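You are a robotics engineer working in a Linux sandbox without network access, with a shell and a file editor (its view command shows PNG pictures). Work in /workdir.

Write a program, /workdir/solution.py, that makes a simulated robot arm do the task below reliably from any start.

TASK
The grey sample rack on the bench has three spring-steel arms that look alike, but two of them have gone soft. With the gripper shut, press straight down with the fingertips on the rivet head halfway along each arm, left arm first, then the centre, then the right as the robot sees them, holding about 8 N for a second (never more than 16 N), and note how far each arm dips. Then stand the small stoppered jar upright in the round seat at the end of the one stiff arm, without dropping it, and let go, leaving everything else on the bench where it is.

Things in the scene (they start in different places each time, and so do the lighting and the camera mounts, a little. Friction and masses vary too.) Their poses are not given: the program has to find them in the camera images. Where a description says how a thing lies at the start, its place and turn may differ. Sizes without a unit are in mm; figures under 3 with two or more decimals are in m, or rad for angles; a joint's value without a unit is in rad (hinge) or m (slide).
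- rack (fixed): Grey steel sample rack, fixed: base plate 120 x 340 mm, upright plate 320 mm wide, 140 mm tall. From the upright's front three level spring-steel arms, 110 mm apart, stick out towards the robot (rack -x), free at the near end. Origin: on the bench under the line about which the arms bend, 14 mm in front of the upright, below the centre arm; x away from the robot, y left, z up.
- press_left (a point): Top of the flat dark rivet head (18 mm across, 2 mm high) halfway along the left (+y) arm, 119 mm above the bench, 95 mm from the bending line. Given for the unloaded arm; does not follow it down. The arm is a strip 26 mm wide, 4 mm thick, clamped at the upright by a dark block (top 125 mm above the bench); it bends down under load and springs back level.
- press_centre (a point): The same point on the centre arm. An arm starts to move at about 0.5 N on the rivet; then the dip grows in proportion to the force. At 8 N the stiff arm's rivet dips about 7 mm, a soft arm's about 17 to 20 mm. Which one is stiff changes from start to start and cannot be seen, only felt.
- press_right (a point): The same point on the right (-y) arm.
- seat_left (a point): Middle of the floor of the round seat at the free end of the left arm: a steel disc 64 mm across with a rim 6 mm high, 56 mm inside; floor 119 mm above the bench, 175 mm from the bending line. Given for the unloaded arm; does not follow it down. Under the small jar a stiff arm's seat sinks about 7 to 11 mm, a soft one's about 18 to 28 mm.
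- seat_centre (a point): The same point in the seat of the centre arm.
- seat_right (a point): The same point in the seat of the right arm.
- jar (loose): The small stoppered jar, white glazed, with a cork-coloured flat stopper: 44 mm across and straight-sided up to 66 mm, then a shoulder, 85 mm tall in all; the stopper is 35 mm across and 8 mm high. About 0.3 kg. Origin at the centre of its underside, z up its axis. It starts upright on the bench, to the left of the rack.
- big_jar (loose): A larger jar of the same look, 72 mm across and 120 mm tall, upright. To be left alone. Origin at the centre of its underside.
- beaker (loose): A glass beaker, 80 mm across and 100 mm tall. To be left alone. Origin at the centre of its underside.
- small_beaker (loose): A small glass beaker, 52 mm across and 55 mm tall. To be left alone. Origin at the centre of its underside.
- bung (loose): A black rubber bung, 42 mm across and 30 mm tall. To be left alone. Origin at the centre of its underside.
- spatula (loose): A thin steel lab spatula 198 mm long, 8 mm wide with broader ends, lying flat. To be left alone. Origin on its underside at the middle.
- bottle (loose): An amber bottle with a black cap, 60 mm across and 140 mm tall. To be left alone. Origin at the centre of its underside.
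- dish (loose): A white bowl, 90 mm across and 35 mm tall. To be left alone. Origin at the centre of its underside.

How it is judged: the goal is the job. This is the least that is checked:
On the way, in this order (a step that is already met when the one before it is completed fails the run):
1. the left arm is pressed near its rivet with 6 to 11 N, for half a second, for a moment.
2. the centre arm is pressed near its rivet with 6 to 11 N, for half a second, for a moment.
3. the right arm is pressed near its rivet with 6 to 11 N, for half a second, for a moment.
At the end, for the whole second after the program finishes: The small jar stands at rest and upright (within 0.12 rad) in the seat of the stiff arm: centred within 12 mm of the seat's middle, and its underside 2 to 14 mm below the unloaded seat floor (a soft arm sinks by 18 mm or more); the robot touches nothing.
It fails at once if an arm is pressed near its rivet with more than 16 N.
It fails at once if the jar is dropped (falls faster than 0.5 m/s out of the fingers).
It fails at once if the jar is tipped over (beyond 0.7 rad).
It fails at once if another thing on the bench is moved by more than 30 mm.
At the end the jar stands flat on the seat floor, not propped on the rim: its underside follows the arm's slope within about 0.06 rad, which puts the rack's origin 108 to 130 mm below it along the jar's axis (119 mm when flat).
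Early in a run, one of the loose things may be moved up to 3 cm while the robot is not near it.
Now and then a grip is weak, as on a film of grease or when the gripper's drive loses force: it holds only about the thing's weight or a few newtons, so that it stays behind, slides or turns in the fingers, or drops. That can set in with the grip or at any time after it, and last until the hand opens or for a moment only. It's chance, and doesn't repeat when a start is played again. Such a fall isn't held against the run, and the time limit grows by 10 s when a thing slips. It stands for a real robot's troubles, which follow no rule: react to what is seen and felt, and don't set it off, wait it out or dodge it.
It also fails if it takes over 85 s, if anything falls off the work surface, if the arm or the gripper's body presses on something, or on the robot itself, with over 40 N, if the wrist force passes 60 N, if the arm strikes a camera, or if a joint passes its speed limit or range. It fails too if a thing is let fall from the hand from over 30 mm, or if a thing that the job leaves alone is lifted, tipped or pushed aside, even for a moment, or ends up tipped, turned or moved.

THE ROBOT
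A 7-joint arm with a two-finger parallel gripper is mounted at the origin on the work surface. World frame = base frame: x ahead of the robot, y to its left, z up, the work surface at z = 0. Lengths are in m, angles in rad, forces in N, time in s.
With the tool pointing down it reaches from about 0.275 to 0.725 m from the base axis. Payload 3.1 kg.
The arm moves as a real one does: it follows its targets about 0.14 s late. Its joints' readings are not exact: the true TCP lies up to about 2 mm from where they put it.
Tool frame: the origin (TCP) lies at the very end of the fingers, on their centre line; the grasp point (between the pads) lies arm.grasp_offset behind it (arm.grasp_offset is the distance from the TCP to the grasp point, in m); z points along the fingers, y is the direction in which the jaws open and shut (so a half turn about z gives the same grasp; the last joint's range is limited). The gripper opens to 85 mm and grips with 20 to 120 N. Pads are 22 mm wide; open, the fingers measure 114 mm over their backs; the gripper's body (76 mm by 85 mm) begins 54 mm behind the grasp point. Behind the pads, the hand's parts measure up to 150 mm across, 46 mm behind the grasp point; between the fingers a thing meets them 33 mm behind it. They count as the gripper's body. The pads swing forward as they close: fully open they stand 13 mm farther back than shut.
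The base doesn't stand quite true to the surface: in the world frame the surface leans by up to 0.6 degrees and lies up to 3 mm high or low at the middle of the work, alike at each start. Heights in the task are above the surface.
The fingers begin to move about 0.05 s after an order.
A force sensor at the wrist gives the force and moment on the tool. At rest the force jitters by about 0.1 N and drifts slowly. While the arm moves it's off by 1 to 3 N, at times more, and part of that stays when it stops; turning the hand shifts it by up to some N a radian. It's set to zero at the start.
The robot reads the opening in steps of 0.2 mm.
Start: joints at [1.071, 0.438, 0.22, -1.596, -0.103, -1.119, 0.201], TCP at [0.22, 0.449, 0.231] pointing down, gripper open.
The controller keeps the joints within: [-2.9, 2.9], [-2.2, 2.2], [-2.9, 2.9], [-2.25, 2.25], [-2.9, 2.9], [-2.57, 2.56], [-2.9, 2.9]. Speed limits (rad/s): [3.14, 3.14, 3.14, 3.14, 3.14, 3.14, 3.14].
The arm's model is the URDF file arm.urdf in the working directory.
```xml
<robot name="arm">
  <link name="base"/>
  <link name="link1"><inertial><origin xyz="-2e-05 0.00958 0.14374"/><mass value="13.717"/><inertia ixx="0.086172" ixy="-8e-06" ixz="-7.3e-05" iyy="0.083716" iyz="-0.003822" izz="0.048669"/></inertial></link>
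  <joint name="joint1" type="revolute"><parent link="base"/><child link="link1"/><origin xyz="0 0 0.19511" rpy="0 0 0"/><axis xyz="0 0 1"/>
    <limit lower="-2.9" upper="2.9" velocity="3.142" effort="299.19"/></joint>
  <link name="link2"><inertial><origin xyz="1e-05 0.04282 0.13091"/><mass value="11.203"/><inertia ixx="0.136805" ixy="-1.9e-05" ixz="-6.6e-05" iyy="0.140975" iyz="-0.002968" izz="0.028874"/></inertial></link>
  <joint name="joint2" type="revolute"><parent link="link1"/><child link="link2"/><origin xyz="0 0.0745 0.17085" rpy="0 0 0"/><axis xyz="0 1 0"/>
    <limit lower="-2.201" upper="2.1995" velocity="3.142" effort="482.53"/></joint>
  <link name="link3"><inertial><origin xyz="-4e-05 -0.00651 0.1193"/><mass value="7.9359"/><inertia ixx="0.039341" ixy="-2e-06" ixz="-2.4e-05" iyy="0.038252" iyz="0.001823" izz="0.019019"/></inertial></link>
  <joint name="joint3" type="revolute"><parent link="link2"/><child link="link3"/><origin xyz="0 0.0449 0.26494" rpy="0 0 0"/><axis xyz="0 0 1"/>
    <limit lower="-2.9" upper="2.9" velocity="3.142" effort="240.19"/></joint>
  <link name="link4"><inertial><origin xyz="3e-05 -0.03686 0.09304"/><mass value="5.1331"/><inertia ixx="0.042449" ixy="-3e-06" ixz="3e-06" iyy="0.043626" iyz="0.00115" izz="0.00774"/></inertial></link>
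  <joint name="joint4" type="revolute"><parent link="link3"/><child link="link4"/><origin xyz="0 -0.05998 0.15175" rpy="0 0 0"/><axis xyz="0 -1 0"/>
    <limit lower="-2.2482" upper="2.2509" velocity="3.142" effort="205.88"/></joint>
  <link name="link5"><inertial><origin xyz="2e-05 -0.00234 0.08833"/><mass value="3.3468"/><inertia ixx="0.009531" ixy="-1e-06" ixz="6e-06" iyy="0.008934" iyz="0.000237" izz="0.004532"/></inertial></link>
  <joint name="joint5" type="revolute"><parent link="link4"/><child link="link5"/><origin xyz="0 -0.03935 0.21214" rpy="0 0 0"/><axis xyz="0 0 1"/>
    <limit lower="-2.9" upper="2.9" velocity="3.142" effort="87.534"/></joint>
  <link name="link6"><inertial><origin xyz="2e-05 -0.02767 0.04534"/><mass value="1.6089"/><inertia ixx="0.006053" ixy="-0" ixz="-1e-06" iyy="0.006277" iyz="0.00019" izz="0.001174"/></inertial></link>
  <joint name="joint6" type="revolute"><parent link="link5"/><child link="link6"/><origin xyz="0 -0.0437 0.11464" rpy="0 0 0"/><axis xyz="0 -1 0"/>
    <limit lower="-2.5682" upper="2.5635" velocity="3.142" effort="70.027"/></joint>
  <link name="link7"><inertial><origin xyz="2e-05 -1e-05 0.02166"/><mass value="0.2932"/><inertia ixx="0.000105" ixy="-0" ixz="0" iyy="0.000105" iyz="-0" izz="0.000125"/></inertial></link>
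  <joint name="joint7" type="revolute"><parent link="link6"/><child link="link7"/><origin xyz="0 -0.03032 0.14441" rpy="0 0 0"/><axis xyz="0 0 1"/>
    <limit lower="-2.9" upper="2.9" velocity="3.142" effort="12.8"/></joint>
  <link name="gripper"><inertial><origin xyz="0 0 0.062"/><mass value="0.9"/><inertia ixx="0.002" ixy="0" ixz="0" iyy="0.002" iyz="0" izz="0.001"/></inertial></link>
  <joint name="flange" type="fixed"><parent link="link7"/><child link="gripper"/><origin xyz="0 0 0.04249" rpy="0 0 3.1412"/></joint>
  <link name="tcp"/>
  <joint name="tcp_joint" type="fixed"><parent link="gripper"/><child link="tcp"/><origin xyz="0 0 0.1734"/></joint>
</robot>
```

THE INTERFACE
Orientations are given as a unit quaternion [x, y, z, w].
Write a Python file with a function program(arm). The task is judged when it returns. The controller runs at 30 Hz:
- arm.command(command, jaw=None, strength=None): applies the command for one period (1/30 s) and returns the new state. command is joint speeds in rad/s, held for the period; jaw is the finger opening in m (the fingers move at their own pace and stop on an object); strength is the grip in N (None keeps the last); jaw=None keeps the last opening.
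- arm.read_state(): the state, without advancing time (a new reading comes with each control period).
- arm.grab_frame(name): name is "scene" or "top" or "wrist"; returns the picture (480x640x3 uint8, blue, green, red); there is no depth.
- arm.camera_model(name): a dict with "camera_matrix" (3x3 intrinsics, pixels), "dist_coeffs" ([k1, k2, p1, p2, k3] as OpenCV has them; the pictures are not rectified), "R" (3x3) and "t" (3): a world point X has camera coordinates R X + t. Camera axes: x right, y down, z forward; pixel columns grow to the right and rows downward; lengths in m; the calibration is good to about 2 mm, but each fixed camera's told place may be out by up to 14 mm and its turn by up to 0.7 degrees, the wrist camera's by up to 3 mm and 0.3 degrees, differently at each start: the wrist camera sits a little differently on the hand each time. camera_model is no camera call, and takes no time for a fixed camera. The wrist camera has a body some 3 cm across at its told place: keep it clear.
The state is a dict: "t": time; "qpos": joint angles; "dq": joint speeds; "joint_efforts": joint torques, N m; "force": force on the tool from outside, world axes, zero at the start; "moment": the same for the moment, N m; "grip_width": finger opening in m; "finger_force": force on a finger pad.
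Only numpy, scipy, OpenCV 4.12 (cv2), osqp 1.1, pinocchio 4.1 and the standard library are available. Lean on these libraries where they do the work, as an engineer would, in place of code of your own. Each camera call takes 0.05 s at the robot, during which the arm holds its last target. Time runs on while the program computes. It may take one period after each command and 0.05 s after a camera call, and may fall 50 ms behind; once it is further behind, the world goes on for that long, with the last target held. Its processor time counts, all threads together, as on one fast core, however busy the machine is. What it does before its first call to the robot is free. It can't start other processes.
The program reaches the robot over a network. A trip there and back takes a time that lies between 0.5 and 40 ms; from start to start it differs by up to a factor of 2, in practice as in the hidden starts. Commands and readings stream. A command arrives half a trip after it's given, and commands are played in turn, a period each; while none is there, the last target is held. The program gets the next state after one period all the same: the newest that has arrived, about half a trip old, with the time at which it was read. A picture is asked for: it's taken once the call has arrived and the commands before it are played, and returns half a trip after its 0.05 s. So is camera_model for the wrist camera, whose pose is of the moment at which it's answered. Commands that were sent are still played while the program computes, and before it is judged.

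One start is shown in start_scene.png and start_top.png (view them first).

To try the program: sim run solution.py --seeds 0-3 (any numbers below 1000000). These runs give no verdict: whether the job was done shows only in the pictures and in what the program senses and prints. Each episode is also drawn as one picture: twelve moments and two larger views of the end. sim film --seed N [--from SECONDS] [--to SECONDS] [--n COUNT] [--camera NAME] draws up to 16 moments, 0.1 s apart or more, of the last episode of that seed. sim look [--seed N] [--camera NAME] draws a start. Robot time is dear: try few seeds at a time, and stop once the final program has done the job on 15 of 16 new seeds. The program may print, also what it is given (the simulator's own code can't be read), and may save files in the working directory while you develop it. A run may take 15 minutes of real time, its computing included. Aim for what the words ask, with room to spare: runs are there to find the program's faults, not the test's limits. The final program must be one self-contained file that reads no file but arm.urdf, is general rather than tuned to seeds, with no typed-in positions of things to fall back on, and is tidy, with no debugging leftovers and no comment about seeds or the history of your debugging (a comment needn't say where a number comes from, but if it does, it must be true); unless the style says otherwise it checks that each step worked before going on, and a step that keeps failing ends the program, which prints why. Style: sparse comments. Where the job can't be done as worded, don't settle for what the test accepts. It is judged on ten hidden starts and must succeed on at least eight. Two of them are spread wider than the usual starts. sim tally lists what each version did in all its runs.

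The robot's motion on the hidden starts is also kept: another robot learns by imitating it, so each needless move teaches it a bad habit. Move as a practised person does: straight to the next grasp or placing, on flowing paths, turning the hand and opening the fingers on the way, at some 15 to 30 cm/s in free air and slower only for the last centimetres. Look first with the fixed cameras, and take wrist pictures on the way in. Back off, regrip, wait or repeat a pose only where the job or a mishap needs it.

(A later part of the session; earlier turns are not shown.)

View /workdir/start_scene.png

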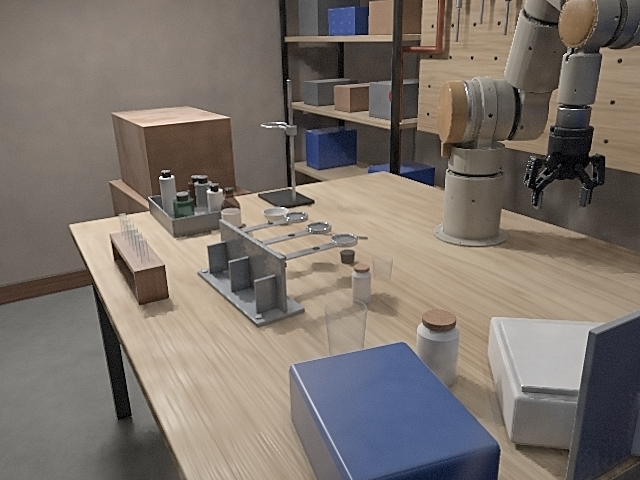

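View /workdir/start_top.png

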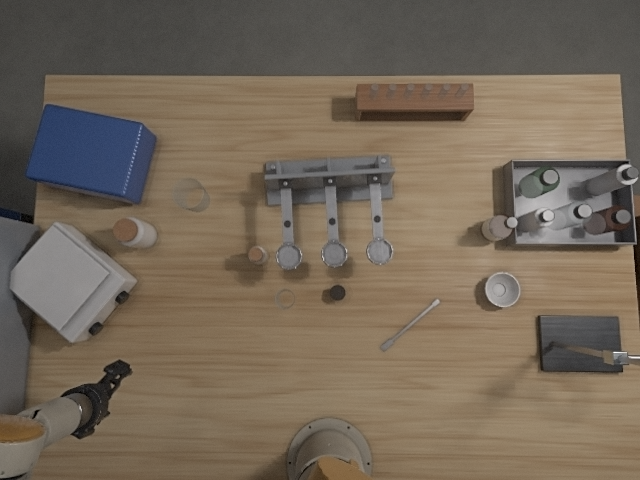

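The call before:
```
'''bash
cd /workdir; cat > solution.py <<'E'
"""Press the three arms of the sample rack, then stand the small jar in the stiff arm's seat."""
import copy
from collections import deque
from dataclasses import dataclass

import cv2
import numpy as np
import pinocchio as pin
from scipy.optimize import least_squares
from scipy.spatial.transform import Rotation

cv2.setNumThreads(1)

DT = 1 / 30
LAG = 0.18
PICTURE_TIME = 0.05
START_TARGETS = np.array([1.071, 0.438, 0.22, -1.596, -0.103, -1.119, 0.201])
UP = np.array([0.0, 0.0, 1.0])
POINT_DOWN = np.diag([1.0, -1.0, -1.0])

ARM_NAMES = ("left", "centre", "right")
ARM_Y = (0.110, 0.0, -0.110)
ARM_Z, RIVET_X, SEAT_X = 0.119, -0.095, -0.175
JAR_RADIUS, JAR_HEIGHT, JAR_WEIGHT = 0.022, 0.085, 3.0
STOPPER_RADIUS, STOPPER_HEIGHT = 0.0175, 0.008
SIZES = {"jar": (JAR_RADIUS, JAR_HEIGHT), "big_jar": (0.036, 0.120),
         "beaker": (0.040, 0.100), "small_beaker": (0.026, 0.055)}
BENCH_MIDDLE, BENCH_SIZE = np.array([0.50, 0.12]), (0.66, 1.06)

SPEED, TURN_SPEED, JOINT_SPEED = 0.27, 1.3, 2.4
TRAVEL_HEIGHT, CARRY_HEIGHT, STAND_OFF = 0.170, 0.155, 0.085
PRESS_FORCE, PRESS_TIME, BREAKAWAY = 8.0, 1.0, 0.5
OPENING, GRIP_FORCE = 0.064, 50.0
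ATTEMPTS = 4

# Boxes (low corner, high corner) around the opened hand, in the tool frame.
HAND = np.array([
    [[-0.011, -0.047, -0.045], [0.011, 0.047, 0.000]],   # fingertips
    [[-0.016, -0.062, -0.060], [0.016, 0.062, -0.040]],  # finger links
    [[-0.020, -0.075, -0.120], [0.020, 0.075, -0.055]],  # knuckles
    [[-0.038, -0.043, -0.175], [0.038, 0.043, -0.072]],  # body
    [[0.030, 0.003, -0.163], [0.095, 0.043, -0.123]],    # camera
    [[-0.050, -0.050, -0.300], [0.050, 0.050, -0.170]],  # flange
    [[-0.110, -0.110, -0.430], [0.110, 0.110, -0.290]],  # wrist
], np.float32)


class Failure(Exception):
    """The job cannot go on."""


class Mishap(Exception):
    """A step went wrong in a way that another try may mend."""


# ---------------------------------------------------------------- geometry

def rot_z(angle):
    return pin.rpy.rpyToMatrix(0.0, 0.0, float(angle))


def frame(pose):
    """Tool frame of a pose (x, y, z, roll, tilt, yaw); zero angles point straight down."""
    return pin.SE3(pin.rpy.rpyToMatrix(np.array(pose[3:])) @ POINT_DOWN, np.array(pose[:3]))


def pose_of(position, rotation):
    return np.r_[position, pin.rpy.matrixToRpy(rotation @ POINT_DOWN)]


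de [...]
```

View /workdir/m0.png

View /workdir/m1.png

```text
0 [ 0.6  -0.19] -8 [] [-0.259  0.454] yaw 0 tilt 0 gap 59 24 100ms
1 [ 0.61 -0.11] 6 [] [-0.023  0.489] yaw 0 tilt 0 gap 25 16 97ms
2 [ 0.67 -0.08] -8 [] [-0.144  0.344] yaw 0 tilt 0 gap 1000 15 88ms
3 [ 0.71 -0.1 ] -1 [] [-0.265  0.324] yaw 0 tilt 0 gap 31 14 91ms
4 [ 0.62 -0.1 ] 2 [] [-0.019  0.296] yaw 0 tilt 0 gap 63 14 91ms
5 [0.62 0.03] -4 [] [-0.13   0.232] yaw 0 tilt 0 gap 21 16 96ms
6 [0.59 0.11] -7 [] [-0.132  0.281] yaw 0 tilt 0 gap 22 15 97ms
7 [0.69 0.  ] -6 [] [-0.138  0.286] yaw 0 tilt 0 gap 35 15 94ms
8 [ 0.62 -0.  ] 1 [] [-0.2    0.371] yaw 0 tilt 0 gap 83 15 95ms
9 [ 0.69 -0.05] 4 [] [-0.285  0.288] yaw 0 tilt 0 gap 17 14 94ms
10 [ 0.69 -0.11] 1 [] [-0.197  0.356] yaw 0 tilt 0 gap 34 15 97ms
11 [ 0.69 -0.07] -7 [] [-0.246  0.238] yaw 0 tilt 0 gap 42 16 94ms
12 [ 0.7  -0.02] 4 [] [-0.079  0.413] yaw 0 tilt 0 gap 29 15 92ms
13 [ 0.67 -0.03] -4 [] [-0.148  0.313] yaw 0 tilt 0 gap 67 15 94ms
14 [ 0.69 -0.01] 3 [] [-0.22   0.261] yaw 0 tilt 0 gap 48 14 92ms
15 [ 0.63 -0.14] -3 [] [-0.228  0.556] yaw 0 tilt 0 gap 62 15 97ms
16 [ 0.58 -0.09] -2 [] [-0.121  0.281] yaw 0 tilt 0 gap 70 16 93ms
17 [ 0.67 -0.13] -2 [] [-0.301  0.374] yaw 0 tilt 0 gap 36 15 92ms
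18 [ 0.63 -0.01] -5 [] [-0.166  0.273] yaw 0 tilt 0 gap 56 16 91ms
19 [ 0.66 -0.1 ] -7 [] [-0.194  0.316] yaw 0 tilt 0 gap 119 16 92ms
20 [ 0.7  -0.12] -1 [] [-0.392  0.501] yaw 0 tilt 0 gap 1000 15 94ms
21 [0.7  0.04] -6 [] [-0.209  0.325] yaw 75 tilt 0 gap 17 15 129ms
22 [ 0.59 -0.19] 1 [] [-0.081  0.519] yaw 0 tilt 0 gap 70 15 93ms
23 [0.62 0.07] -8 [] [-0.152  0.163] yaw -60 tilt -45 gap 18 15 247ms
24 [ 0.59 -0.08] 0 [] [-0.101  0.297] yaw 60 tilt -15 gap 18 17 138ms
25 [ 0.7  -0.18] -1 [] [-0.278  0.441] yaw 0 tilt 0 gap 65 15 96ms
26 [ 0.67 -0.02] 0 [] [-0.156  0.358] yaw 0 tilt 0 gap 83 15 100ms
27 [ 0.66 -0.05] -5 [] [-0.225  0.455] yaw 0 tilt 0 gap 70 16 96ms
28 [ 0.6  -0.01] -8 [] [-0.025  0.241] yaw 0 tilt 0 gap 19 16 95ms
29 [ 0.59 -0.07] -3 [] [-0.071  0.487] yaw -90 tilt 0 gap 20 15 138ms
30 [ 0.63 -0.05] 2 [] [-0.209  0.401] yaw 0 tilt 0 gap 80 15 94ms
31 [ 0.66 -0.16] -3 [] [-0.244  0.464] yaw 0 tilt 0 gap 82 15 92ms
32 [ 0.61 -0.07] -2 [] [-0.284  0.628] yaw 30 tilt 0 gap 21 15 99ms
33 [ 0.67 -0.04] -6 [] [-0.213  0.408] yaw 0 tilt 0 gap 19 15 95ms
34 [ 0.67 -0.05] 0 [] [-0.267  0.321] yaw -15 tilt 0 gap 18 15 95ms
35 [ 0.63 -0.09] 4 [] [-0.084  0.297] yaw 0 tilt 0 gap 84 15 92ms
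36 [ 0.6  -0.12] -3 [] [-0.212  0.332] yaw 0 tilt 0 gap 19 15 96ms
37 [ 0.7  -0.06] 3 [] [-0.222  0.249] yaw 0 tilt 0 gap 37 16 93ms
38 [ 0.64 -0.09] 0 [] [-0.201  0.257] yaw 0 tilt 0 gap 40 14 95ms
39 [0.62 0.07] -3 [] [-0.129  0.19 ] yaw 75 tilt 0 gap 19 16 120ms
40 [ 0.64 -0.15] -6 [] [-0.167  0.468] yaw 0 tilt 0 gap 39 15 91ms
41 [0.61 0.1 ] 3 [] [-0.118  0.17 ] yaw 75 tilt 15 gap 18 15 182ms
42 [0.71 0.01] 0 [] [-0.261  0.367] yaw 0 tilt 0 gap 1000 16 94ms
43 [ 0.65 -0.1 ] 3 [] [-0.124  0.374] yaw 0 tilt 0 gap 1000 15 91ms
44 [ 0.69 -0.1 ] 7 [] [-0.059  0.506] yaw 75 tilt 0 gap 23 14 134ms
45 [0.65 0.03] 3 [] [-0.063  0.29 ] yaw 0 tilt 0 gap 32 15 96ms
46 [ 0.69 -0.01] 1 [] [-0.191  0.304] yaw 0 tilt 0 gap 1000 15 94ms
47 [ 0.63 -0.01] 1 [] [-0.008  0.331] yaw 0 tilt 0 gap 26 15 95ms
48 [0.64 0.  ] 4 [] [0.012 0.303] yaw 0 tilt 0 gap 23 15 97ms
49 [ 0.68 -0.07] 2 ['big_jar'] [-0.252  0.43 ] yaw 0 tilt 0 gap 1000 16 94ms
50 [0.62 0.09] 5 [] [-0.211  0.355] yaw 0 tilt 0 gap 1000 16 94ms
51 [ 0.66 -0.12] -6 [] [-0.051  0.418] yaw 45 tilt 0 gap 17 15 104ms
52 [ 0.69 -0.07] -8 [] [-0.37   0.307] yaw 0 tilt 0 gap 1000 15 93ms
53 [ 0.63 -0.09] 6 [] [0.05  0.325] yaw 0 tilt 0 gap 37 15 92ms
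54 [ 0.72 -0.  ] 0 [] [-0.092  0.233] yaw 0 tilt 0 gap 35 15 96ms
55 [0.67 0.01] -6 [] [-0.096  0.384] yaw -45 tilt 0 gap 16 15 109ms
56 [ 0.62 -0.06] 2 [] [0.015 0.355] yaw 0 tilt 0 gap 31 14 91ms
57 [ 0.67 -0.02] -3 [] [-0.195  0.25 ] yaw -45 tilt 0 gap 21 14 97ms
58 [0.65 0.08] -6 [] [-0.089  0.086] there is no room for the hand around the jar 14 262ms
59 [0.67 0.04] -2 [] [-0.073  0.385] yaw 105 tilt 0 gap 23 14 163ms
```

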